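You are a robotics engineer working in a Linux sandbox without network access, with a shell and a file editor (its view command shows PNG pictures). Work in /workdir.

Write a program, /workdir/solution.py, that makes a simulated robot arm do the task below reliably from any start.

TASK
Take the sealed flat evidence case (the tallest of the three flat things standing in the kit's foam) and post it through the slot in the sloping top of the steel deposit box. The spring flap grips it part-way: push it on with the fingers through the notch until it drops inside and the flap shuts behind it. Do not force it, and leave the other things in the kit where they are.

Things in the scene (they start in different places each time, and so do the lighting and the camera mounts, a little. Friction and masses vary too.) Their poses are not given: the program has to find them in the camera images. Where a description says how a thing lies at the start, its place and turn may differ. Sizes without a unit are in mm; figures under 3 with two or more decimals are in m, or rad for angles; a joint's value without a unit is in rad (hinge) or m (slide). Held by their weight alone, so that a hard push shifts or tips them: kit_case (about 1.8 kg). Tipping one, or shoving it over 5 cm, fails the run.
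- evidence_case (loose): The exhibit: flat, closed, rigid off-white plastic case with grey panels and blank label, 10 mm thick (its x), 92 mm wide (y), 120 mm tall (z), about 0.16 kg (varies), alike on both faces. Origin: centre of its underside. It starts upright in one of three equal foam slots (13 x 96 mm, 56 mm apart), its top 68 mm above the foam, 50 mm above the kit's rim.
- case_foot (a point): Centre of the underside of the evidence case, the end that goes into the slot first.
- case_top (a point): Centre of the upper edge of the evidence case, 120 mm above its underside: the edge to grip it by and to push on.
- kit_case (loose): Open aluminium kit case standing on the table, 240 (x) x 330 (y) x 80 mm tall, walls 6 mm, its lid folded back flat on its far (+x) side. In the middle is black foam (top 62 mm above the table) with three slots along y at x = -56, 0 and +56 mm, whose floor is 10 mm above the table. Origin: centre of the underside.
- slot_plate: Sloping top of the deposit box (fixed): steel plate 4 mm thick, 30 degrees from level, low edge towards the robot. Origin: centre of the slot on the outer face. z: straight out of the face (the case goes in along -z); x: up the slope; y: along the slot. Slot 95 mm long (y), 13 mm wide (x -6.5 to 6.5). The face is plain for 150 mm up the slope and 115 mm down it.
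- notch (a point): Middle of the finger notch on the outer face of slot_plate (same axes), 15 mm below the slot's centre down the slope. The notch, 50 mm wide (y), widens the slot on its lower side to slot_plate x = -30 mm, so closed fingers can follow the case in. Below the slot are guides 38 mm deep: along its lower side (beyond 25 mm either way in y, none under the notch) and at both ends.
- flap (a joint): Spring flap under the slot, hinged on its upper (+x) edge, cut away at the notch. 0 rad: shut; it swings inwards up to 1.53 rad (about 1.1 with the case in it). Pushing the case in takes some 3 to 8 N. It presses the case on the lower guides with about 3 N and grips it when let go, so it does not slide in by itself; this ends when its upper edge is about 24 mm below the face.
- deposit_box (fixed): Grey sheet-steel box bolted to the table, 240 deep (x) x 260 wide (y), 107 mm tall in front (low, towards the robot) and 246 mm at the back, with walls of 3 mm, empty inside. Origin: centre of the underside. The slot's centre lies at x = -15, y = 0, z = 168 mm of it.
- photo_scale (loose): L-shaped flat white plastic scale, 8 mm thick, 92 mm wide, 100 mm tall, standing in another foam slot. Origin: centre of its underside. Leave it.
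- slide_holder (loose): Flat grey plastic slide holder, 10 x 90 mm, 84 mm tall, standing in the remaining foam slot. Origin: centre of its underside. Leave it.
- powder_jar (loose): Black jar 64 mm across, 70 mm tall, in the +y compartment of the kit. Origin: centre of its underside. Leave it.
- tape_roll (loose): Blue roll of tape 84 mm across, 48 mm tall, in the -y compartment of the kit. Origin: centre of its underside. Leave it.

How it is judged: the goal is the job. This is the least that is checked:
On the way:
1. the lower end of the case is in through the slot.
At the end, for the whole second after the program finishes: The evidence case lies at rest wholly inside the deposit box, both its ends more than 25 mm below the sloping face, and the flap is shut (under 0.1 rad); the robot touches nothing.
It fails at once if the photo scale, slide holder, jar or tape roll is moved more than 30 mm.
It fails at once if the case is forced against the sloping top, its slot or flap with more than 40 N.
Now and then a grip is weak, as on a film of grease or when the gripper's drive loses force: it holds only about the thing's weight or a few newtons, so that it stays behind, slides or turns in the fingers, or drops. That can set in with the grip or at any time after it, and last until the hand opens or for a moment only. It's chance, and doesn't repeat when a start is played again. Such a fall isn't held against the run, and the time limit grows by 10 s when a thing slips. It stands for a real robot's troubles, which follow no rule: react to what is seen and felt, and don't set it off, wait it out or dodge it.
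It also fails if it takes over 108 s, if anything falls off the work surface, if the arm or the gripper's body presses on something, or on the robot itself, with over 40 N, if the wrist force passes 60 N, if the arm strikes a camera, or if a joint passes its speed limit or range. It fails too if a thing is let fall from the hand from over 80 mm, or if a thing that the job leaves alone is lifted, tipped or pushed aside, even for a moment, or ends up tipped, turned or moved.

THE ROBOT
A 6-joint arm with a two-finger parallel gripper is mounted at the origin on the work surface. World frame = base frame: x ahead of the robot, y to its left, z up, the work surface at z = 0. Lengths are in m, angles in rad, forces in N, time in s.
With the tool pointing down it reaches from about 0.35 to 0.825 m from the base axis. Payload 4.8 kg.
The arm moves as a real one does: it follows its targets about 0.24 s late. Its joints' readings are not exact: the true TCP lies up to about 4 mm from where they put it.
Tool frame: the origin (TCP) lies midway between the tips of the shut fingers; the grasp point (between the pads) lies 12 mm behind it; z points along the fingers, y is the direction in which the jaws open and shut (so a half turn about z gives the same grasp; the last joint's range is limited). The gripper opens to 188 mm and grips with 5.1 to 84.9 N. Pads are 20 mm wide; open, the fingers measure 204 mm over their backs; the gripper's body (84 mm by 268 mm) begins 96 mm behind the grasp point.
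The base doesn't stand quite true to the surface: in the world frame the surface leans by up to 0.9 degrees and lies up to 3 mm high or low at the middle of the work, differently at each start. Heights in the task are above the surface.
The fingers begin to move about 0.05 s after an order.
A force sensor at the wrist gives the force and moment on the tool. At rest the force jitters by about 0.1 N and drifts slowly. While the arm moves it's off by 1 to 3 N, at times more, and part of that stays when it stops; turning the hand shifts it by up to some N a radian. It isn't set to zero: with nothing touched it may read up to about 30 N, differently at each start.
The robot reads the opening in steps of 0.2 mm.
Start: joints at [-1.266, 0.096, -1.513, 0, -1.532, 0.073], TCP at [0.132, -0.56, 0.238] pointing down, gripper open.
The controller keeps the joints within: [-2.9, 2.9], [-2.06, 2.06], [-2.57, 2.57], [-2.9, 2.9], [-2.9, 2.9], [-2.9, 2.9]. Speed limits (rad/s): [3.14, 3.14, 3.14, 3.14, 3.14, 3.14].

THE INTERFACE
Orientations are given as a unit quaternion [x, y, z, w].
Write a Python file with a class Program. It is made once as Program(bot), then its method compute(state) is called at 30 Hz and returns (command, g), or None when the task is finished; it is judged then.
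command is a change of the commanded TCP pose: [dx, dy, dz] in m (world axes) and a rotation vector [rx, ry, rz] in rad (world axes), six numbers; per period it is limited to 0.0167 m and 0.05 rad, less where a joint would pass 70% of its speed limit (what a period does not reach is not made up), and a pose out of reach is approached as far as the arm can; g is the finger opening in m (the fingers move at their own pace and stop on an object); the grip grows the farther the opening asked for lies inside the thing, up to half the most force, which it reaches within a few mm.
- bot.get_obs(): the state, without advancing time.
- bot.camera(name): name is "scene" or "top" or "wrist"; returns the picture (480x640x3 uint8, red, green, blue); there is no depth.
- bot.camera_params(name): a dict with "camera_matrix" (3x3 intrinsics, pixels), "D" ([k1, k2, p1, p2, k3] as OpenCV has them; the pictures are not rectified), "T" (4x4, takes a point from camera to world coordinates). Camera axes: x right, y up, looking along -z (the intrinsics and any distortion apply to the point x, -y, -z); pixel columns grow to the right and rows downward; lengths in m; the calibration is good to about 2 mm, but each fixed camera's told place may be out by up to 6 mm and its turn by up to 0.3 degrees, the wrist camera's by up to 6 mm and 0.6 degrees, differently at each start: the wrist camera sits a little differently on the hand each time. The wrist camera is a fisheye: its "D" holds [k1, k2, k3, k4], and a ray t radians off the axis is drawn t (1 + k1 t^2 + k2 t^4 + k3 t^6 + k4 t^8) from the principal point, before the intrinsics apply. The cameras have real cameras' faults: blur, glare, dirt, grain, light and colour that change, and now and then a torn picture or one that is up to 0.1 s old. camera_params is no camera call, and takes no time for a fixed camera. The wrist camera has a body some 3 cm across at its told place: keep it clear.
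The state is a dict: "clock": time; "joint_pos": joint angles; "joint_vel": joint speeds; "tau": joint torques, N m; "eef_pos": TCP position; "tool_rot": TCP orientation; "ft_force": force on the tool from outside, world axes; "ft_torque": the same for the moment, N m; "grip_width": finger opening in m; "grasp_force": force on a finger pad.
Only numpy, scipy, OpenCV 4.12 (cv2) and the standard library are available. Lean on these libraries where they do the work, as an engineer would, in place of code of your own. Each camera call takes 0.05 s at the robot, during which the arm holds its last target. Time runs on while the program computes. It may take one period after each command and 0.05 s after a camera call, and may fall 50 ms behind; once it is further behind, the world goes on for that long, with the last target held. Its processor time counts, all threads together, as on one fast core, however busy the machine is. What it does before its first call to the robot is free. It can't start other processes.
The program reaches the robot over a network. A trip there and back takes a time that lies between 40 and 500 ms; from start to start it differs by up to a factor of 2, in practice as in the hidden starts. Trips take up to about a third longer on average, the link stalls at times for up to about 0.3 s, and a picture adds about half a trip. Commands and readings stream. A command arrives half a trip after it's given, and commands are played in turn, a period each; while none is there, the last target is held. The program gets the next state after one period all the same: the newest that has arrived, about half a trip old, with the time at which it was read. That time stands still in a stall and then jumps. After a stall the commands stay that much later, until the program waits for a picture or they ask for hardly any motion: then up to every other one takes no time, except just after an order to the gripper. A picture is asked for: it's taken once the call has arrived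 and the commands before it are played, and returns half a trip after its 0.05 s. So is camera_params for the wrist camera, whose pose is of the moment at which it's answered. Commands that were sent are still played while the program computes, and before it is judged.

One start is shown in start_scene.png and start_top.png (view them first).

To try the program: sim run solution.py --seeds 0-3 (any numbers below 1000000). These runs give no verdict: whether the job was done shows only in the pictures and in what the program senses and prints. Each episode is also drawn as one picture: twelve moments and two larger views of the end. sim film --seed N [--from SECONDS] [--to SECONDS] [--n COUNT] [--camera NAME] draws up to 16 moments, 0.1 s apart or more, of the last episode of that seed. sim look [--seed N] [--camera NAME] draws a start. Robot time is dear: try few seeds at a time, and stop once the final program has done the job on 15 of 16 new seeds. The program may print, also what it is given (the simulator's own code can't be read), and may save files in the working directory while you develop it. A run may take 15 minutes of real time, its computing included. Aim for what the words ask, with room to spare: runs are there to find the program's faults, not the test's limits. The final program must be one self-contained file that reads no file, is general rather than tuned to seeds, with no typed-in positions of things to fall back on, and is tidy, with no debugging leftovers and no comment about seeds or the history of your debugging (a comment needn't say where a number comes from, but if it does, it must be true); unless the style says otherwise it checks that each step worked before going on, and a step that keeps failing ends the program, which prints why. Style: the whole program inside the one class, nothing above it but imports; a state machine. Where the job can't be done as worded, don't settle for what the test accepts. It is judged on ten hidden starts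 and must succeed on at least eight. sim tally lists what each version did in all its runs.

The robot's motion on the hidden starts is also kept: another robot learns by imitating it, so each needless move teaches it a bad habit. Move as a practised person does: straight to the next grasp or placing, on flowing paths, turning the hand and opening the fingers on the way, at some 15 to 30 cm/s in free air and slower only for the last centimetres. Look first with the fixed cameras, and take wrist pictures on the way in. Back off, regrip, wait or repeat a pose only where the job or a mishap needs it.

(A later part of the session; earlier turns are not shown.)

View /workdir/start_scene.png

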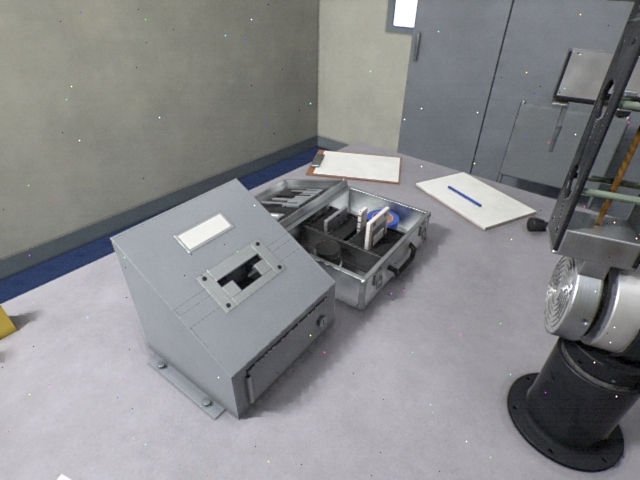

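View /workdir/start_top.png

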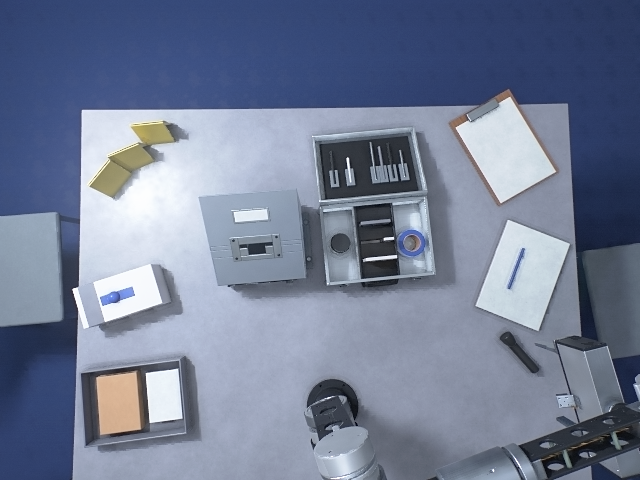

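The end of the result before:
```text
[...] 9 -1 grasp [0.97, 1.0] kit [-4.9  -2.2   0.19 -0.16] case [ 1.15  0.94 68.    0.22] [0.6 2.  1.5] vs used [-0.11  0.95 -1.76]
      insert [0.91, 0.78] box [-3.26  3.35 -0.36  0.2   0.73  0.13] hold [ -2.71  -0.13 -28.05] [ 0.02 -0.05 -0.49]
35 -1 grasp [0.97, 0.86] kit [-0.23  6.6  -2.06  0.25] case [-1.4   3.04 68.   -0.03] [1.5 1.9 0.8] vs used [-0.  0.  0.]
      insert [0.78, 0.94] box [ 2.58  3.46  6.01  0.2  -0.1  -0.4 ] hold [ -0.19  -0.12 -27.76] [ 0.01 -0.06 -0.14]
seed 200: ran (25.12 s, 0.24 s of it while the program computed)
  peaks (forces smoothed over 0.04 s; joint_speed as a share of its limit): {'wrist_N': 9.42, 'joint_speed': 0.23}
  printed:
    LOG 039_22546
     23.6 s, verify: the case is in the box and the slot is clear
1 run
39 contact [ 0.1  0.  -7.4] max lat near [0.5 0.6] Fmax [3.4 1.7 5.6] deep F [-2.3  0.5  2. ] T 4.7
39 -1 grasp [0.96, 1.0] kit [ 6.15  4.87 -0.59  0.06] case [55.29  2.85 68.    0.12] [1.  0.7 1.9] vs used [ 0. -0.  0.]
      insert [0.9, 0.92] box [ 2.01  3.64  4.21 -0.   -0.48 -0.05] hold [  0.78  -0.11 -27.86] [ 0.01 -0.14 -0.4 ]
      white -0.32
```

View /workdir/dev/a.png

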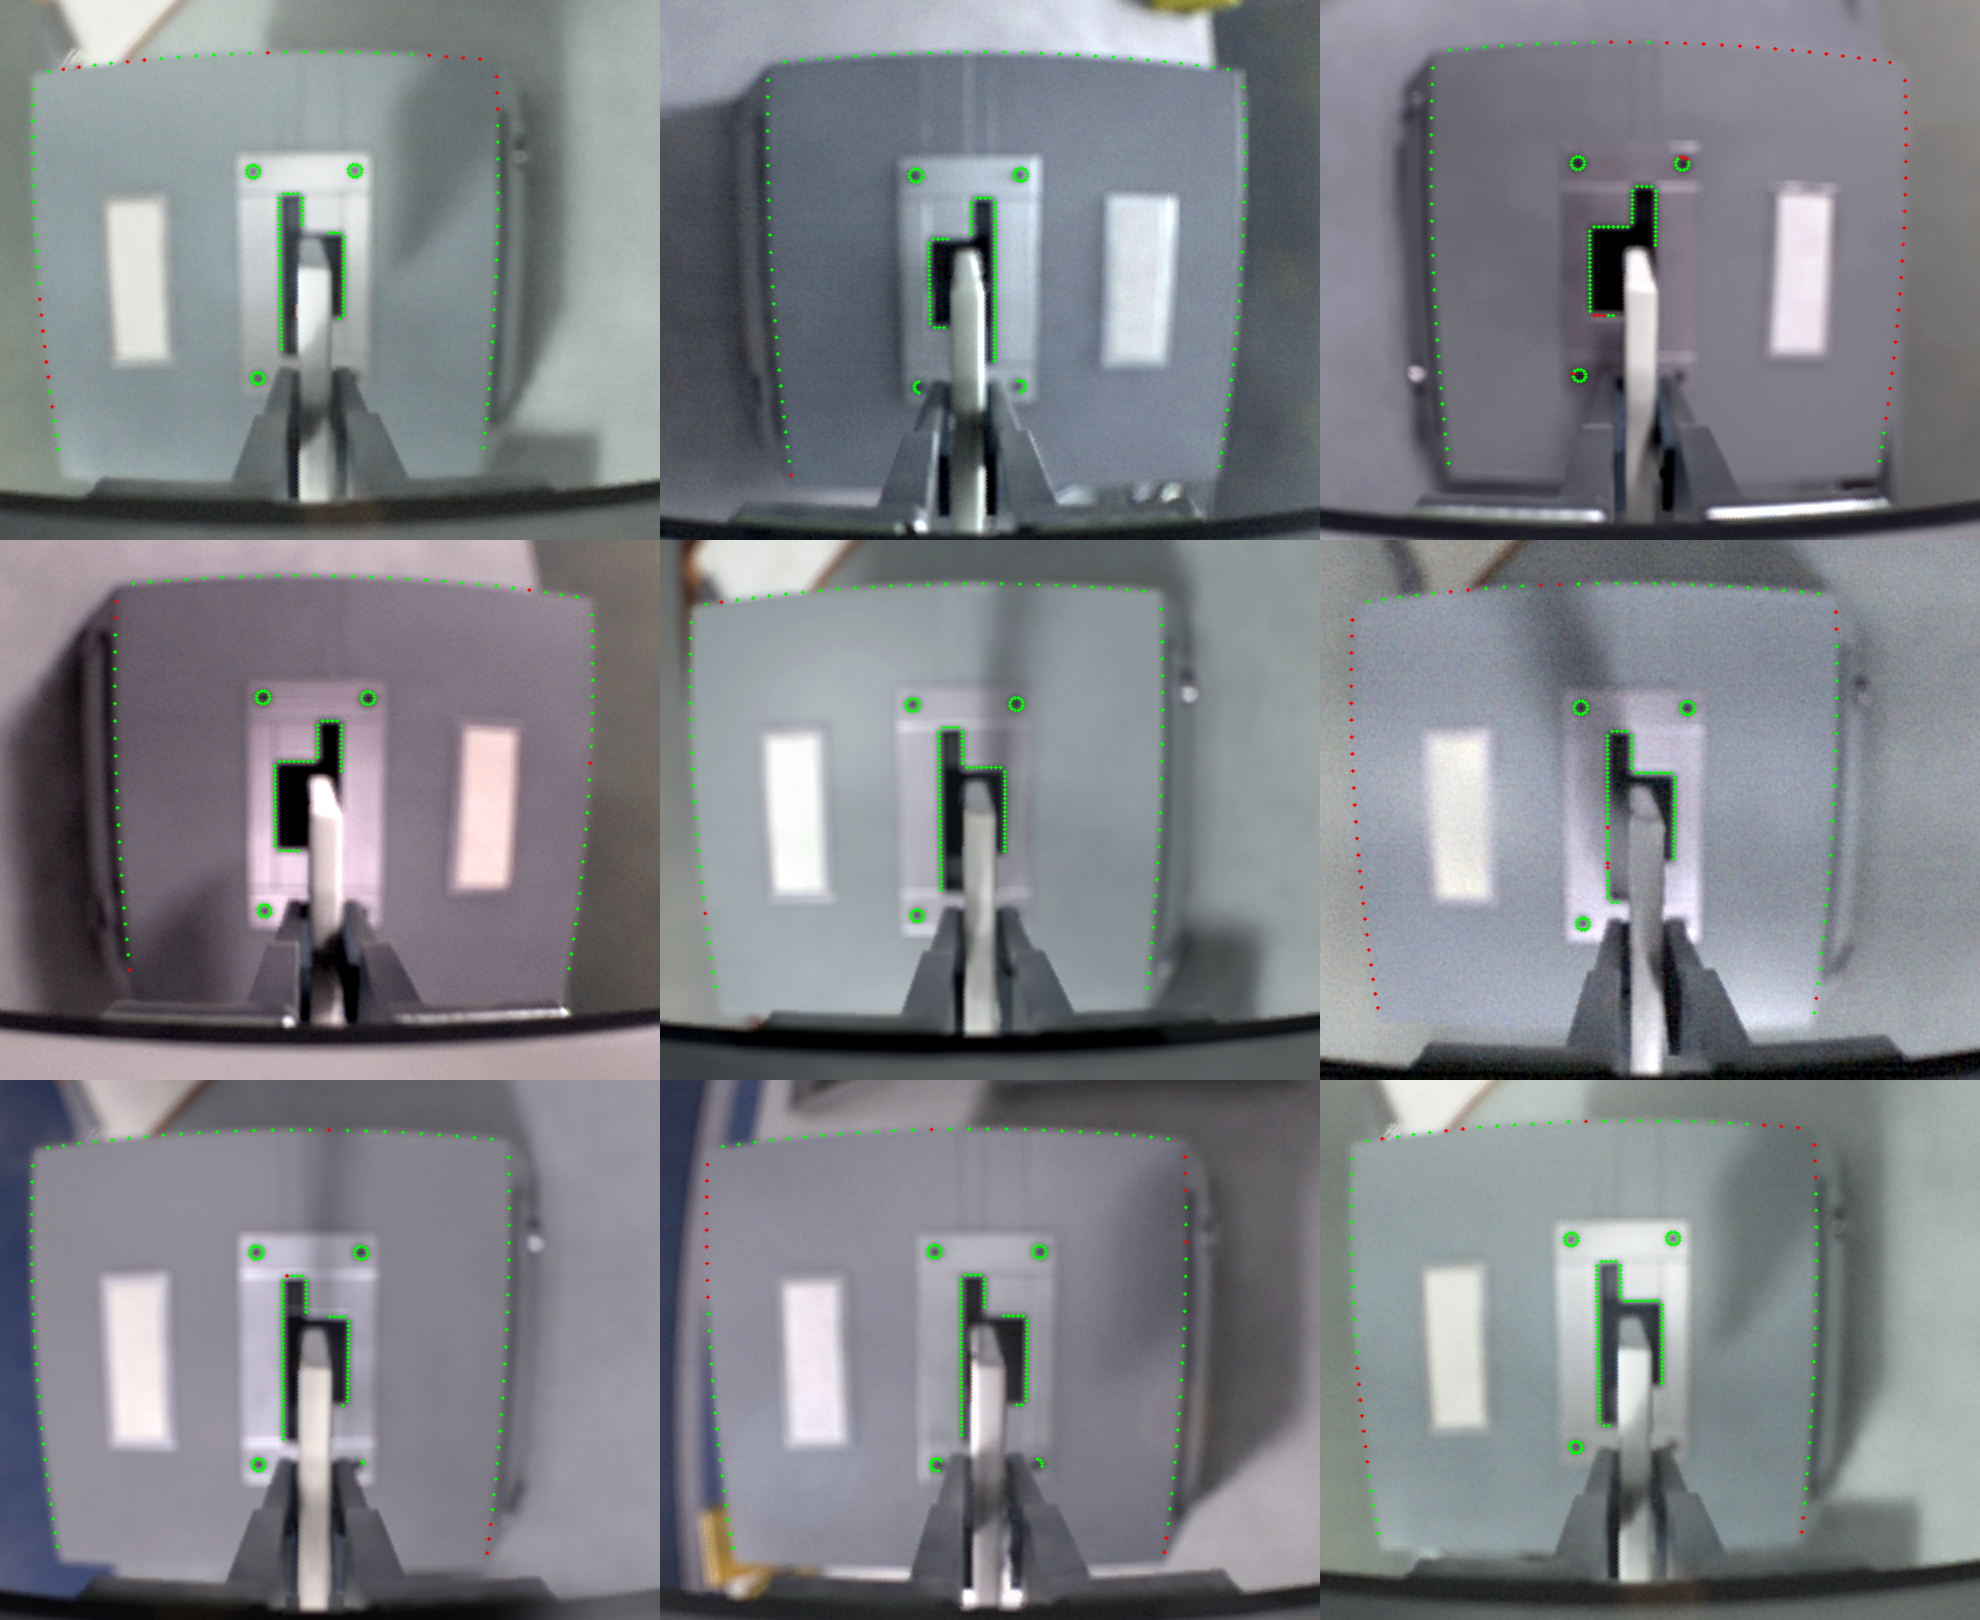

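```bash
cd /workdir && wc -l solution.py && cat solution.py
```

```bash
cd /workdir && sim run solution.py --seeds 300-307
```

```text
734 solution.py
import cv2
import numpy as np
from scipy.optimize import least_squares
from scipy.spatial.transform import Rotation


class Program:
    """Posts the evidence case through the slot of the deposit box.

    A state machine. Each state is a generator that yields one command per period and
    returns the name of the next state:

        survey -> approach -> grasp -> carry -> align -> insert -> release -> push -> verify

    A state whose check fails goes back to an earlier one, or to "recover" if the case has left
    the fingers. A state that is entered too often ends the program.

    Poses are 4x4 matrices in metres; outlines are in millimetres.
    Frames: kit (centre of the foam's top), case (centre of its upper edge), box (centre of
    the slot, level) and plate (the same point, z out of the sloping face).
    """

    RATE = 30
    MAX_VISITS = 6
    START_POSITION = (0.1322, -0.5596, 0.2384)  # the controller's target at the start
    START_YAW = -1.339
    WRIST_LENGTH = 0.369  # from the TCP back to where the wrist axes meet

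    SLOPE = np.radians(30)
    SLOT_HEIGHT = 0.168
    FOAM_HEIGHT = 0.062
    FOAM_SLOTS = (-0.056, 0.0, 0.056)
    CASE_ABOVE_FOAM = 0.068
    CASE_LENGTH = 0.120
    CASE_THICKNESS = 0.010

    # The slot with its notch, the four screws round it and the sloping face, in the plate frame.
    OPENING = ((6.5, -47.5), (-6.5, -47.5), (-6.5, -25), (-30, -25),
               (-30, 25), (-6.5, 25), (-6.5, 47.5), (6.5, 47.5))
    SCREWS = ((20.9, -60.5), (20.9, 60.5), (-36.5, -60.5), (-36.5, 60.5))
    FACE = (-121.2, 155.9, -130, 130)
    # How kit and box look from above, as (x0, x1, y0, y1, brightness).
    KIT_PATCHES = ((-120, 120, -165, 165, 0.7), (-114, 114, -56, 56, 0.1),
                   (-60, -52, -45, 45, 0.6), (-4, 4, -45, 45, 0.6), (52, 60, -45, 45, 0.6),
                   (145, 322, -150, 150, 0.1))
    BOX_PATCHES = ((66, 98, -48, 48, 1.0), (-6, 6, -47, 47, 0.2), (-26, 0, -25, 25, 0.0))

    TRAVEL_SPEED = 0.27
    GRIP_DEPTH = 0.028
    GRASP_OPENING = 0.036
    CAGE_OPENING = 0.018  # lets go of the case but keeps it from tipping
    FINGER_GAP = 0.007  # between fingertips and face when the case is let go
    PUSH_OFFSET = -0.006  # down the slope, to keep the shut fingers inside the notch
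    PUSH_DEPTH = 0.033
    NUDGES = ((0, 0, 0), (0, 1, 0), (0, -1, 0), (1, 0, 0), (-1, 0, 0))  # aims tried after a stub

    def __init__(self, bot):
        self.bot = bot
        self.obs = None
        self.state = "survey"
        self.steps = self.survey()
        self.visits = {}
        self.opening = 0.188
        self.target = self.pointing_down(self.START_POSITION, self.START_YAW)
        self.wrist_params = self.mount = None
        self.kit = self.box = self.case = None
        self.side = -1  # the end of the case (in its y) that the wrist camera is over
        self.hold = None  # the case in the tool frame
        self.slot_scores = np.zeros(3)
        self.may_have_slid = False
        self.nudge = np.zeros(3)

    def compute(self, state):
        self.obs = state
        if self.hold is not None and not self.firm():
            self.may_have_slid = True
        while self.state is not None:
            try:
                return next(self.steps), self.opening
            except StopIteration as end:
                self.enter(end.value)
        return None

    def enter(self, name):
        self.visits[name] = self.visits.get(name, 0) + 1
        if self.visits[name] > self.MAX_VISITS:
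            name = self.give_up(f"step '{name}' keeps failing")
        self.state = name
        if name is not None:
            self.steps = getattr(self, name)()

    def report(self, text):
        print(f"{self.obs['clock']:5.1f} s, {self.state}: {text}")

    def give_up(self, reason):
        self.report(f"giving up, {reason}")

    # ------------------------------------------------------------------ states

    def survey(self):
        """Find kit, case and box from above, and the wrist camera's true place on the hand."""
        yield np.zeros(6)
        view = self.fixed_view("top")
        kit_seen, self.kit = self.locate(view, self.KIT_PATCHES, 0.055,
                                         self.foam_edges(), self.FOAM_HEIGHT)
        box_seen, self.box = self.locate(view, self.BOX_PATCHES, 0.185,
                                         self.box_edges(), self.SLOT_HEIGHT)
        if min(kit_seen, box_seen) < 0.45:
            self.report("kit or box not found")
            return "survey"
        self.slot_scores = self.score_slots(view)
        if not self.calibrate_wrist():
            self.report("finger pads not found")
            return "survey"
        self.case = self.case_in_kit()
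        if self.wrist_strain(self.side) > 2.6:
            self.side = min((-1, 1), key=self.wrist_strain)
        return "approach"

    def approach(self):
        """Go to just above the case and measure it with the wrist camera."""
        self.opening = self.GRASP_OPENING
        self.hold = None
        above = self.case @ self.pose((0, 0, 0.04)) @ self.hand()
        yield from self.move(self.arc(self.target, above))
        view = yield from self.look()

        edges = self.in_sight(view, self.kit, self.foam_edges())
        edges = edges[self.side * edges[:, 1] > -0.055]  # the far divider shows its lit flank
        kit = self.best_shift(view, self.kit, edges, self.shifts(0.002, 0.016, 0.016, 0.004))
        kit, seen = self.fit(view, kit, edges, (10, 10, 4, 0, 0, 2))
        if seen.mean() < 0.4:
            self.report("the kit is not clear in the wrist picture")
            return "approach"
        self.box[:2, 3] += 0.6 * (kit - self.kit)[:2, 3]  # the top camera's error is shared
        self.kit = kit
        self.slot_scores += self.score_slots(view)
        case = self.case_in_kit()
        if np.linalg.norm((case - self.case)[:2, 3]) > 0.035:
            self.report("the case is in another foam slot")
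            self.case = case
            return "approach"

        edges = self.top_edges()
        case = self.best_shift(view, case, edges, self.shifts(0.001, 0.007, 0.002, 0))
        case, seen = self.fit(view, case, edges, (4, 0.7, 0, 0, 0, 1.5), bloom=1, reaches=(4, 3))
        if seen.mean() < 0.55:
            self.report("the case is not clear in the wrist picture")
            self.slot_scores[np.argmax(self.slot_scores)] -= 0.2
            return "approach"
        self.case = case
        return "grasp"

    def grasp(self):
        """Come down astride the case's upper edge and shut the fingers."""
        over = self.case @ self.pose((0, 0, 0.012)) @ self.hand()
        grip = self.case @ self.pose((0, 0, -self.GRIP_DEPTH)) @ self.hand()
        legs = [self.leg(over, 0.09)] if self.target[2, 3] > over[2, 3] else []
        free = self.obs["ft_force"]
        if not (yield from self.move(*legs, self.leg(grip, 0.09, lead=0.25),
                                     stop=lambda: self.load(free) > 12)):
            self.report("the fingers meet something on the way down")
            return "approach"
        yield from self.wait(0.25)
        yield from self.shut()
        if abs(self.obs["grip_width"] - self.CASE_THICKNESS) > 0.0013:
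            self.report("the case is not between the fingers")
            self.slot_scores[np.argmax(self.slot_scores)] -= 1
            yield from self.open(self.GRASP_OPENING)
            return "approach"
        self.slot_scores[np.argmax(self.slot_scores)] += 10  # no other slot is tried after a slip
        self.hold = np.linalg.inv(grip) @ self.case
        self.may_have_slid = False
        return "carry"

    def carry(self):
        """Draw the case out of the foam and take it over the slot."""
        start = self.target[2, 3]
        lifted = self.pose((0, 0, 0.13)) @ self.target

        def weak_in_foam():
            return not self.firm() and self.target[2, 3] - start < 0.07

        legs = self.leg(lifted, 0.18), self.arc(lifted, self.viewpoint(), lead=0.4)
        if (yield from self.move(*legs, stop=lambda: weak_in_foam() or not self.holding())):
            return "align"
        if not weak_in_foam():
            return "recover"
        self.report("the grip is weak, taking hold anew")
        self.hold = None
        yield from self.open(self.GRASP_OPENING)
        return "grasp"

    def align(self):
        """Measure the slot and the case's foot in one wrist picture."""
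        view = yield from self.look()
        if not self.holding():
            return "recover"
        edges = self.in_sight(view, self.box, self.box_edges())
        box = self.best_shift(view, self.box, edges, self.shifts(0.002, 0.016, 0.016, 0.004))
        box, seen = self.fit(view, box, self.in_sight(view, box, self.box_edges()),
                             (10, 10, 3, 0.5, 0.5, 0.7), bloom=0.3)
        if seen.mean() < 0.45:
            self.report("the slot is not clear in the wrist picture")
            return "align"
        self.box = box
        if not self.measure_hold(view):
            self.report("the case's foot is not clear in the wrist picture")
            if self.visits["align"] < 3:
                yield from self.move(self.leg(self.viewpoint(), 0.08))
                return "align"
            self.may_have_slid = True  # go by the grasp, and feel for the slot
        return "insert"

    def insert(self):
        """Run the foot into the slot and go on until the fingertips near the face."""
        line = self.plate() @ self.pose(self.nudge)
        free = self.obs["ft_force"]
        if (yield from self.run_in(line, free)):
            fingertips = (np.linalg.inv(line) @ self.tool_for_foot(line, 0))[2, 3]
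            seated = self.tool_for_foot(line, self.FINGER_GAP - fingertips)
            if (yield from self.move(self.leg(seated, 0.065), stop=lambda: self.load(free) > 18)):
                return "release"
        if not self.holding():
            return "recover"
        self.report(f"the case catches with {self.load(free):.0f} N, backing out")
        caught_at = self.foot_height()
        if caught_at > 0.003:  # it reaches further out of the fingers than was thought
            self.hold = self.hold @ self.pose((0, 0, -caught_at))
        self.nudge = 0.0013 * np.array(self.NUDGES[(self.visits["insert"] - 1) % len(self.NUDGES)])
        yield from self.move(self.leg(self.tool_for_foot(line, 0.015), 0.07),
                             self.leg(self.viewpoint(), 0.08, lead=0.15))
        return "align"

    def run_in(self, line, free):
        """Bring the foot onto the slot's axis and along it. True once it is in the slot.

        A joint that reverses lags for most of a second, so the sideways part ends early.
        The arm yields about 3 N/mm, so bounding the target's lead bounds the force of a stub."""
        height = (np.linalg.inv(line) @ self.target @ self.hold)[2, 3] - self.CASE_LENGTH
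        sideways = self.plan([self.leg(self.tool_for_foot(line, height), 0.09)])
        first_touch = 0.007 + self.may_have_slid * self.GRIP_DEPTH
        travel = speed = 0.0
        for tick in range(10 * self.RATE):
            reached = self.foot_height()
            if reached < -0.006:
                return True
            if self.load(free) > 12 or not self.holding():
                break
            room = height - travel - min(reached, first_touch) + 0.007
            speed += 0.35 * (np.clip(6 * room, 0, 0.028) - speed)
            travel += speed / self.RATE
            aligned = sideways[min(tick, len(sideways) - 1)]
            yield self.command(self.pose(-travel * line[:3, 2]) @ aligned)
        return False

    def release(self):
        """Leave the case to the flap and shut the fingers behind its upper edge."""
        top = (np.linalg.inv(self.plate()) @ self.target @ self.hold)[2, 3]
        yield from self.wait(0.15)
        self.opening = self.CAGE_OPENING
        yield from self.wait(0.1)
        behind = self.plate() @ self.pose((-0.0015, 0, top + 0.013)) @ self.hand()
        yield from self.move(self.leg(behind, 0.11))
        yield from self.wait(0.15)
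        yield from self.open(self.CAGE_OPENING)  # the readings must show it before they are trusted
        yield from self.shut()
        if self.holding():
            self.report("the case slid in the fingers, feeding it on")
            # At worst its foot is still at the face.
            self.hold = np.linalg.inv(self.target) @ self.plate() @ self.pose(
                self.nudge + (0, 0, self.CASE_LENGTH))
            return "insert"
        self.hold = None
        return "push"

    def push(self):
        """Follow the case through the notch with the shut fingers."""
        free = self.obs["ft_force"]
        height = (np.linalg.inv(self.plate()) @ self.target)[2, 3]
        depth = self.PUSH_DEPTH + 0.004 * min(self.visits["push"] - 1, 2)
        arrived = yield from self.move(
            self.leg(self.in_notch(height - 0.005), 0.05),
            self.leg(self.in_notch(-depth), 0.06, lead=0.2),
            stop=lambda: self.load(free) > 20)
        if arrived:
            yield from self.wait(0.35)
        else:
            self.report(f"the push meets {self.load(free):.0f} N")
        return "verify"

    def verify(self):
        """Take the fingers out and see that the slot is empty."""
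        yield from self.move(self.leg(self.in_notch(0.07), 0.15))
        view = yield from self.look()
        if self.slot_whiteness(view) > 0.25:
            self.report("the case still shows in the slot")
            return "push"
        self.report("the case is in the box and the slot is clear")
        return None

    def recover(self):
        """The fingers are empty. The case can be taken again if it is back in its foam slot."""
        if np.linalg.norm((self.tool() - self.case)[:2, 3]) > 0.04:
            return self.give_up("the case slipped out of the fingers and fell")
        self.report("the case slipped out of the fingers over its foam slot")
        yield from self.open(self.GRASP_OPENING)
        return "approach"

    # ------------------------------------------------------------------ poses

    @staticmethod
    def pose(position=(0, 0, 0), rotvec=(0, 0, 0)):
        frame = np.eye(4)
        frame[:3, :3] = cv2.Rodrigues(np.array(rotvec, float))[0]
        frame[:3, 3] = position
        return frame

    @staticmethod
    def apply(frame, points):
        return np.asarray(points, float) @ frame[:3, :3].T + frame[:3, 3]

    @staticmethod
    def turn_between(start, end):
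        return Rotation.from_matrix(end[:3, :3] @ start[:3, :3].T).as_rotvec()

    def tool(self):
        return self.pose(self.obs["eef_pos"], Rotation.from_quat(self.obs["tool_rot"]).as_rotvec())

    def pointing_down(self, position, yaw):
        return self.pose(position, (0, 0, yaw)) @ self.pose(rotvec=(np.pi, 0, 0))

    def hand(self):
        """The tool's turn in a case or plate frame: pointing down z, jaws along x."""
< truncated lines 336-473 >
...lf):
        picture = self.bot.camera("wrist")
        self.obs = self.bot.get_obs()
        return self.make_view(picture, self.wrist_params, self.tool() @ self.mount, True)

    def look(self):
        """A wrist picture, taken once the arm has caught up with its target."""
        yield from self.wait(0.45)
        for _ in range(3):
            view = self.wrist_view()
            if np.abs(self.obs["joint_vel"]).max() < 0.03:
                break
        if np.linalg.norm((self.tool() - self.target)[:3, 3]) > 0.003:
            self.target = self.tool()  # the controller has not followed every command
        return view

    def project(self, view, points):
        local = (np.reshape(points, (-1, 3)) - view["T"][:3, 3]) @ view["T"][:3, :3] * (1, -1, -1)
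        model = cv2.fisheye if view["fisheye"] else cv2
        pixels = model.projectPoints(local[:, None], np.zeros(3), np.zeros(3), view["K"], view["D"])[0]
        return pixels.reshape(np.shape(points)[:-1] + (2,))

    @staticmethod
    def sample(image, pixels):
        grid = np.asarray(pixels, np.float32).reshape(-1, np.shape(pixels)[-2], 2)
        values = cv2.remap(image, grid, None, cv2.INTER_LINEAR, borderMode=cv2.BORDER_REPLICATE)
        return values.reshape(np.shape(pixels)[:-1])

    def brightness(self, view, frame, points):
        return self.sample(view["grey"], self.project(view, self.apply(frame, points)))

    # ------------------------------------------------------------------ finding things

    def plan_view(self, view, height, xs, ys):
        """The picture resampled on a level grid (rows along x)."""
        coarse = [np.linspace(axis[0], axis[-1], 25) for axis in (xs, ys)]
        grid = np.stack(np.meshgrid(*coarse, [height], indexing="ij"), -1)[:, :, 0]
        pixels = self.project(view, grid).astype(np.float32)
        index = np.meshgrid(*[np.linspace(0, 24, len(axis), dtype=np.float32) for axis in (ys, xs)])
        return self.sample(view["grey"], cv2.remap(pixels, *index, cv2.INTER_LINEAR))

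    @staticmethod
    def band_pass(image):
        return cv2.GaussianBlur(image, (0, 0), 0.7) - cv2.GaussianBlur(image, (0, 0), 4)

    def search(self, view, patches, height):
        """Matches, within the arm's reach, of a pattern that lies at a height: (score, x, y, yaw)."""
        cell = 0.004
        xs, ys = np.arange(0.1, 1.2, cell), np.arange(-0.8, 0.8, cell)
        plan = self.band_pass(self.plan_view(view, height, xs, ys))
        plan /= np.sqrt(cv2.GaussianBlur(plan ** 2, (0, 0), 10)) + 0.02
        matches = []
        for yaw in np.radians(np.arange(-48, 49, 4)):
            turn = self.pose(rotvec=(0, 0, yaw))[:2, :2]
            shapes = [np.array(self.rectangle(*patch[:4]))[:, :2] @ turn.T / 1000 / cell
                      for patch in patches]
            low = np.floor(np.vstack(shapes).min(0)) - 8
            template = np.full((np.vstack(shapes).max(0) - low + 9).astype(int), 140, np.uint8)
            for shape, patch in zip(shapes, patches):
                corners = np.round((shape - low)[:, ::-1] * 16).astype(np.int32)
                cv2.fillConvexPoly(template, corners, 255 * patch[4], cv2.LINE_AA, 4)
            score = cv2.matchTemplate(plan, self.band_pass(np.float32(template)), cv2.TM_CCOEFF_NORMED)
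            x = xs[0] + (np.arange(score.shape[0]) - low[0]) * cell
            y = ys[0] + (np.arange(score.shape[1]) - low[1]) * cell
            score[abs(np.hypot(x[:, None], y) - 0.59) > 0.24] = -1
            for _ in range(3):
                _, peak, _, (j, i) = cv2.minMaxLoc(score)
                matches.append((peak, x[i], y[j], yaw))
                cv2.circle(score, (j, i), 12, -1, -1)
        return np.array(sorted(matches, reverse=True))

    def locate(self, view, patches, pattern_height, edges, frame_height):
        """Of the best matches, the one whose edges fit best: (share of edges seen, pose)."""
        matches, fits = self.search(view, patches, pattern_height), []
        matches = matches[matches[:, 0] > matches[0, 0] - 0.2]
        while len(matches) and len(fits) < 4:
            score, x, y, yaw = matches[0]
            frame = self.best_shift(view, self.pose((x, y, frame_height), (0, 0, yaw)), edges,
                                    self.shifts(0.002, 0.012, 0.012, 0))
            frame, seen = self.fit(view, frame, edges, (10, 10, 0, 0, 0, 4))
            fits.append((score + seen.mean(), seen.mean(), frame))
            matches = matches[np.hypot(matches[:, 1] - x, matches[:, 2] - y) > 0.04]
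        return max(fits, key=lambda fit: fit[0])[1:]

    def score_slots(self, view):
        """How white each foam slot is, over its whole length, at the height of the case's top."""
        lines = [[[(x + dx, y, self.CASE_ABOVE_FOAM) for y in np.linspace(-0.038, 0.038, 20)]
                  for dx in (-0.004, -0.002, 0, 0.002, 0.004)] for x in self.FOAM_SLOTS]
        return np.percentile(self.brightness(view, self.kit, lines), 30, axis=2).max(1)

    def slot_whiteness(self, view):
        """The step in brightness from the notch to the slot, as a share of that to the steel.

        A case in the slot makes a sharp step; the smooth slope of lens dirt is taken out."""
        slot, beside, notch, steel = self.brightness(view, self.plate(), [
            [(x, self.side * y, z) for y in np.linspace(0, 0.02, 12)]
            for x, z in ((-0.002, -0.015), (-0.011, -0.015), (-0.020, -0.015), (0.018, 0))])
        step = slot - beside - np.maximum(beside - notch, 0)
        return np.median(step / np.maximum(steel - notch, 0.1))

    def calibrate_wrist(self):
        """Correct the told camera mount so that the open pads appear where they are."""
        self.wrist_params = self.bot.camera_params("wrist")
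        self.obs = self.bot.get_obs()
        self.mount = np.linalg.inv(self.tool()) @ self.wrist_params["T"]
        view = self.wrist_view()
        half = 500 * self.obs["grip_width"]
        edges = np.vstack([self.edges([(9, y, -1), (-10, y, -1), (-10, y, -58)], 2, np.sign(y), False)
                           for y in (half, -half)])
        tool = self.best_shift(view, self.tool(), edges, self.shifts(0.0015, 0.009, 0.009, 0.006))
        tool, seen = self.fit(view, tool, edges, (4, 4, 4, 0.35, 0.35, 0.35))
        self.mount = np.linalg.inv(tool) @ view["T"]
        return seen.mean() > 0.6

    def measure_hold(self, view):
        """Update where the case sits in the fingers from its narrow side and upper edge."""
        end, foot = 46 * self.side, -1000 * self.CASE_LENGTH
        foot_edges = self.edges([(-5, end, foot + 45), (-5, end, foot), (5, end, foot),
                                 (5, end, foot + 45)], (8, 0.7, 8), self.side, False)
        corner_edges = self.edges([(-5, end), (5, end)], 1, 0, False)
        long_edges = np.vstack([self.edges([(x, end), (x, -end / 2)], 8, 0, False) for x in (-5, 5)])
        case = self.tool() @ self.hold
        by_foot = self.best_shift(view, case, foot_edges, self.shifts(0.0007, 0.0014, 0.012, 0))
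        foot_y = (np.linalg.inv(case) @ by_foot)[1, 3]
        # The upper corner lies between where a shift and where a turn of the case would put it.
        by_corner = self.best_shift(view, case @ self.pose((0, foot_y / 2, 0)), corner_edges,
                                    self.shifts(0.0005, 0, abs(foot_y) / 2 + 0.0025, 0))
        corner_y = (np.linalg.inv(case) @ by_corner)[1, 3]
        case, seen = self.fit(view, case, np.vstack([foot_edges, corner_edges, long_edges]),
                              (0.25, 2.5, 1, 0.7, 0.3, 0.1), bloom=0.3, reaches=(2.5, 2.5),
                              guess=(0, corner_y, 0, (foot_y - corner_y) / self.CASE_LENGTH, 0, 0))
        if seen[:len(foot_edges)][foot_edges[:, 2] == foot / 1000].mean() < 0.6:
            return False
        self.hold = np.linalg.inv(self.tool()) @ case
        return True

    # ------------------------------------------------------------------ edge models

    @staticmethod
    def rectangle(x0, x1, y0, y1, z=0):
        return (x0, y0, z), (x1, y0, z), (x1, y1, z), (x0, y1, z)

    @staticmethod
    def edges(corners, step, polarity, closed=True):
        """Rows of (point, direction, polarity) along a polyline, about step mm apart.

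        Polarity 1: as the camera sees it, the line's right side is the brighter;
        -1: the left side; 0: either."""
        corners = np.array([(*corner, 0)[:3] for corner in corners], float)
        starts = corners if closed else corners[:-1]
        rows = []
        for a, b, spacing in zip(starts, np.roll(corners, -1, 0), np.broadcast_to(step, len(starts))):
            length = np.linalg.norm(b - a)
            margin = min(max(2.5, spacing), length / 2)
            for s in np.linspace(margin, length - margin, int((length - 2 * margin) / spacing) + 1):
                rows.append((*(a + (b - a) * s / length) / 1000, *(b - a) / length, polarity))
        return np.array(rows)

    def box_edges(self):
        ring = 3.8 * np.array([(np.cos(a), np.sin(a)) for a in np.arange(12) * np.pi / 6])
        edges = np.vstack([self.edges(self.OPENING, 2.5, -1),
                           *[self.edges(ring + screw, 2, 1) for screw in self.SCREWS],
                           self.edges(self.rectangle(*self.FACE), 10, 0)])
        tilt = self.pose(rotvec=(0, -self.SLOPE, 0))
        return np.c_[self.apply(tilt, edges[:, :3]), self.apply(tilt, edges[:, 3:6]), edges[:, 6]]

    def foam_edges(self):
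        """The dark band across the kit: it ends at the rim and at the two dividers."""
        edges = self.edges(self.rectangle(-112.8, 112.8, -58.5, 58.5, 18), (12, 4, 12, 4), 1)
        edges[abs(edges[:, 3]) > 0.5, 2] = 0.008
        return edges

    def top_edges(self):
        """The case's upper edge, without the near end, which merges with the narrow side."""
        end = 46 * self.side
        return np.vstack([self.edges([(-5, end), (-5, -end)], 3, self.side * -1, False),
                          self.edges([(5, end), (5, -end)], 3, self.side, False),
                          self.edges([(-5, -end), (5, -end)], 1, 0, False)])

    def in_sight(self, view, frame, edges):
        """The edges that neither the hand nor a held case hides from the wrist camera."""
        half = self.obs["grip_width"] / 2
        solids = [[(x, sign * y, z) for x in (-0.012, 0.012) for y in (half, half + 0.008)
                   for z in (0, -0.1)] for sign in (-1, 1)]
        if self.hold is not None:
            solids.append(self.apply(self.hold, [
                (x, y, z) for x in (-0.005, 0.005) for y in (-0.049, 0.049)
                for z in (0, -self.CASE_LENGTH)]))
        hidden = np.zeros(view["grey"].shape, np.uint8)
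        for solid in solids:
            outline = self.project(view, self.apply(self.tool(), solid))
            cv2.fillConvexPoly(hidden, cv2.convexHull(np.int32(outline.round())), 1)
        hidden = cv2.dilate(hidden, np.ones((7, 7), np.uint8))
        points = self.apply(frame, edges[:, :3])
        camera = self.mount[:3, 3]
        ray = self.apply(np.linalg.inv(self.tool()), points) - camera
        # Where each line of sight passes the finger carriages, 100 mm behind the tips.
        clear_of_body = camera[0] + ray[:, 0] * (-0.1 - camera[2]) / ray[:, 2] > 0.019
        return edges[clear_of_body & (self.sample(hidden, self.project(view, points)) == 0)]

    # ------------------------------------------------------------------ edge fitting

    def edge_pixels(self, view, frame, edges):
        pixels, ahead = self.project(view, self.apply(
            frame, [edges[:, :3], edges[:, :3] + 0.001 * edges[:, 3:6]]))
        normals = (ahead - pixels)[:, ::-1] * (-1, 1)
        return pixels, normals / np.linalg.norm(normals, axis=1, keepdims=True)

    def contrast(self, image, pixels, normals, polarity):
        step = self.sample(image, pixels + normals) - self.sample(image, pixels - normals)
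        return np.where(polarity == 0, 0.7 * abs(step), polarity * step)

    @staticmethod
    def shifts(step, *reach):
        axes = [np.arange(-round(r / step), round(r / step) + 1) * step for r in reach]
        return np.stack(np.meshgrid(*axes), -1).reshape(-1, 3)

    def best_shift(self, view, frame, edges, shifts):
        """The frame, shifted along its own axes to put the most contrast under the edges."""
        pixels, normals = self.edge_pixels(view, frame, edges)
        moved = self.project(view, self.apply(frame, edges[:, :3] + 0.001 * np.eye(3)[:, None]))
        trials = pixels + np.einsum("sk,knc->snc", shifts / 0.001, moved - pixels)
        contrast = self.contrast(view["grey"], trials, 1.5 * normals, edges[:, 6])
        distance = (shifts ** 2).sum(1)
        scores = np.tanh(contrast / 0.25).mean(1) - 0.08 * distance / distance.max()
        return frame @ self.pose(shifts[scores.argmax()])

    def find_edges(self, view, frame, edges, reach):
        """Where each edge really is, within reach pixels: point, normal and weight."""
        pixels, normals = self.edge_pixels(view, frame, edges)
        offsets = np.arange(-reach - 1, reach + 1.01, 0.25)
        # Blur spreads in linear light, so edges are located there.
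        response = self.contrast(view["light"], pixels + offsets[:, None, None] * normals,
                                 normals, edges[:, 6])
        peak = offsets[response.argmax(0)]
        crest = np.maximum(response - 0.7 * response.max(0), 0) + 1e-9
        crest *= abs(offsets[:, None] - peak) <= 2
        found = pixels + (offsets @ crest / crest.sum(0))[:, None] * normals
        strength = self.contrast(view["grey"], found, 1.5 * normals, edges[:, 6])
        return found, normals, np.clip((strength - 0.015) / 0.08, 0, 1) * (abs(peak) <= reach)

    def fit(self, view, frame, edges, spread, bloom=0.0, reaches=(4, 3, 2), guess=(0,) * 6):
        """Refine a pose on a picture. Returns the pose and which of the edges were seen.

        spread: how far the pose may be out along (mm) and about (degrees) its own axes.
        bloom: how many pixels glare may move the edges towards their dark side."""
        scale = np.r_[np.multiply(spread, np.repeat([0.001, np.pi / 180], 3)), bloom] + 1e-9
        q = np.r_[guess, 0] / scale

        def moved(q):
            return frame @ self.pose(*np.split((q * scale)[:6], 2))

        def misses(q):
            pixels = self.project(view, self.apply(moved(q), edges[:, :3]))
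            return ((pixels - found) * normals).sum(1) - q[6] * bloom * edges[:, 6]

        for reach in reaches:
            found, normals, weight = self.find_edges(view, moved(q), edges, reach)
            trust = weight / (1 + (misses(q) / reach) ** 2)
            for _ in range(2):
                q = least_squares(lambda q: np.r_[trust * misses(q), q], q, method="lm", xtol=1e-3).x
                trust = weight / np.sqrt(1 + (misses(q) / 0.8) ** 4)
        return moved(q), (weight > 0.2) & (abs(misses(q)) < 1.4)
```

```text
seed 300: ran (22.97 s, 0.09 s of it while the program computed)
  peaks (forces smoothed over 0.04 s; joint_speed as a share of its limit): {'wrist_N': 9.4, 'joint_speed': 0.29}
  printed:
     21.5 s, verify: the case is in the box and the slot is clear
seed 301: ran (23.26 s, 0.3 s of it while the program computed)
  peaks (forces smoothed over 0.04 s; joint_speed as a share of its limit): {'wrist_N': 6.15, 'joint_speed': 0.43}
  printed:
     21.8 s, verify: the case is in the box and the slot is clear
seed 302: ran (22.88 s, 0.28 s of it while the program computed)
  peaks (forces smoothed over 0.04 s; joint_speed as a share of its limit): {'wrist_N': 6.19, 'joint_speed': 0.25}
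  printed:
     21.4 s, verify: the case is in the box and the slot is clear
seed 303: ran (27.98 s, 0.35 s of it while the program computed)
  peaks (forces smoothed over 0.04 s; joint_speed as a share of its limit): {'wrist_N': 7.24, 'joint_speed': 0.27}
  printed:
      7.6 s, carry: the grip is weak, taking hold anew
     26.5 s, verify: the case is in the box and the slot is clear
seed 304: ran (24.74 s, 0.14 s of it while the program computed)
  peaks (forces smoothed over 0.04 s; joint_speed as a share of its limit): {'wrist_N': 7.16, 'joint_speed': 0.26}
  printed:
     23.3 s, verify: the case is in the box and the slot is clear
seed 305: ran (22.44 s, 0.21 s of it while the program computed)
  peaks (forces smoothed over 0.04 s; joint_speed as a share of its limit): {'wrist_N': 6.35, 'joint_speed': 0.27}
  printed:
     21.0 s, verify: the case is in the box and the slot is clear
seed 306: ran (23.08 s, 0.17 s of it while the program computed)
  peaks (forces smoothed over 0.04 s; joint_speed as a share of its limit): {'wrist_N': 8.33, 'joint_speed': 0.36}
  printed:
     21.6 s, verify: the case is in the box and the slot is clear
seed 307: ran (25.82 s, 0.35 s of it while the program computed)
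  peaks (forces smoothed over 0.04 s; joint_speed as a share of its limit): {'wrist_N': 7.0, 'joint_speed': 0.27}
  printed:
      8.3 s, carry: the grip is weak, taking hold anew
     24.4 s, verify: the case is in the box and the slot is clear
seed 300 drawn, picture: /workdir/pics/film_73_300.png
seed 301 drawn, picture: /workdir/pics/film_73_301.png
seed 302 drawn, picture: /workdir/pics/film_73_302.png
seed 303 drawn, picture: /workdir/pics/film_73_303.png
seed 304 drawn, picture: /workdir/pics/film_73_304.png
seed 305 drawn, picture: /workdir/pics/film_73_305.png
seed 306 drawn, picture: /workdir/pics/film_73_306.png
seed 307 drawn, picture: /workdir/pics/film_73_307.png
8 run
```

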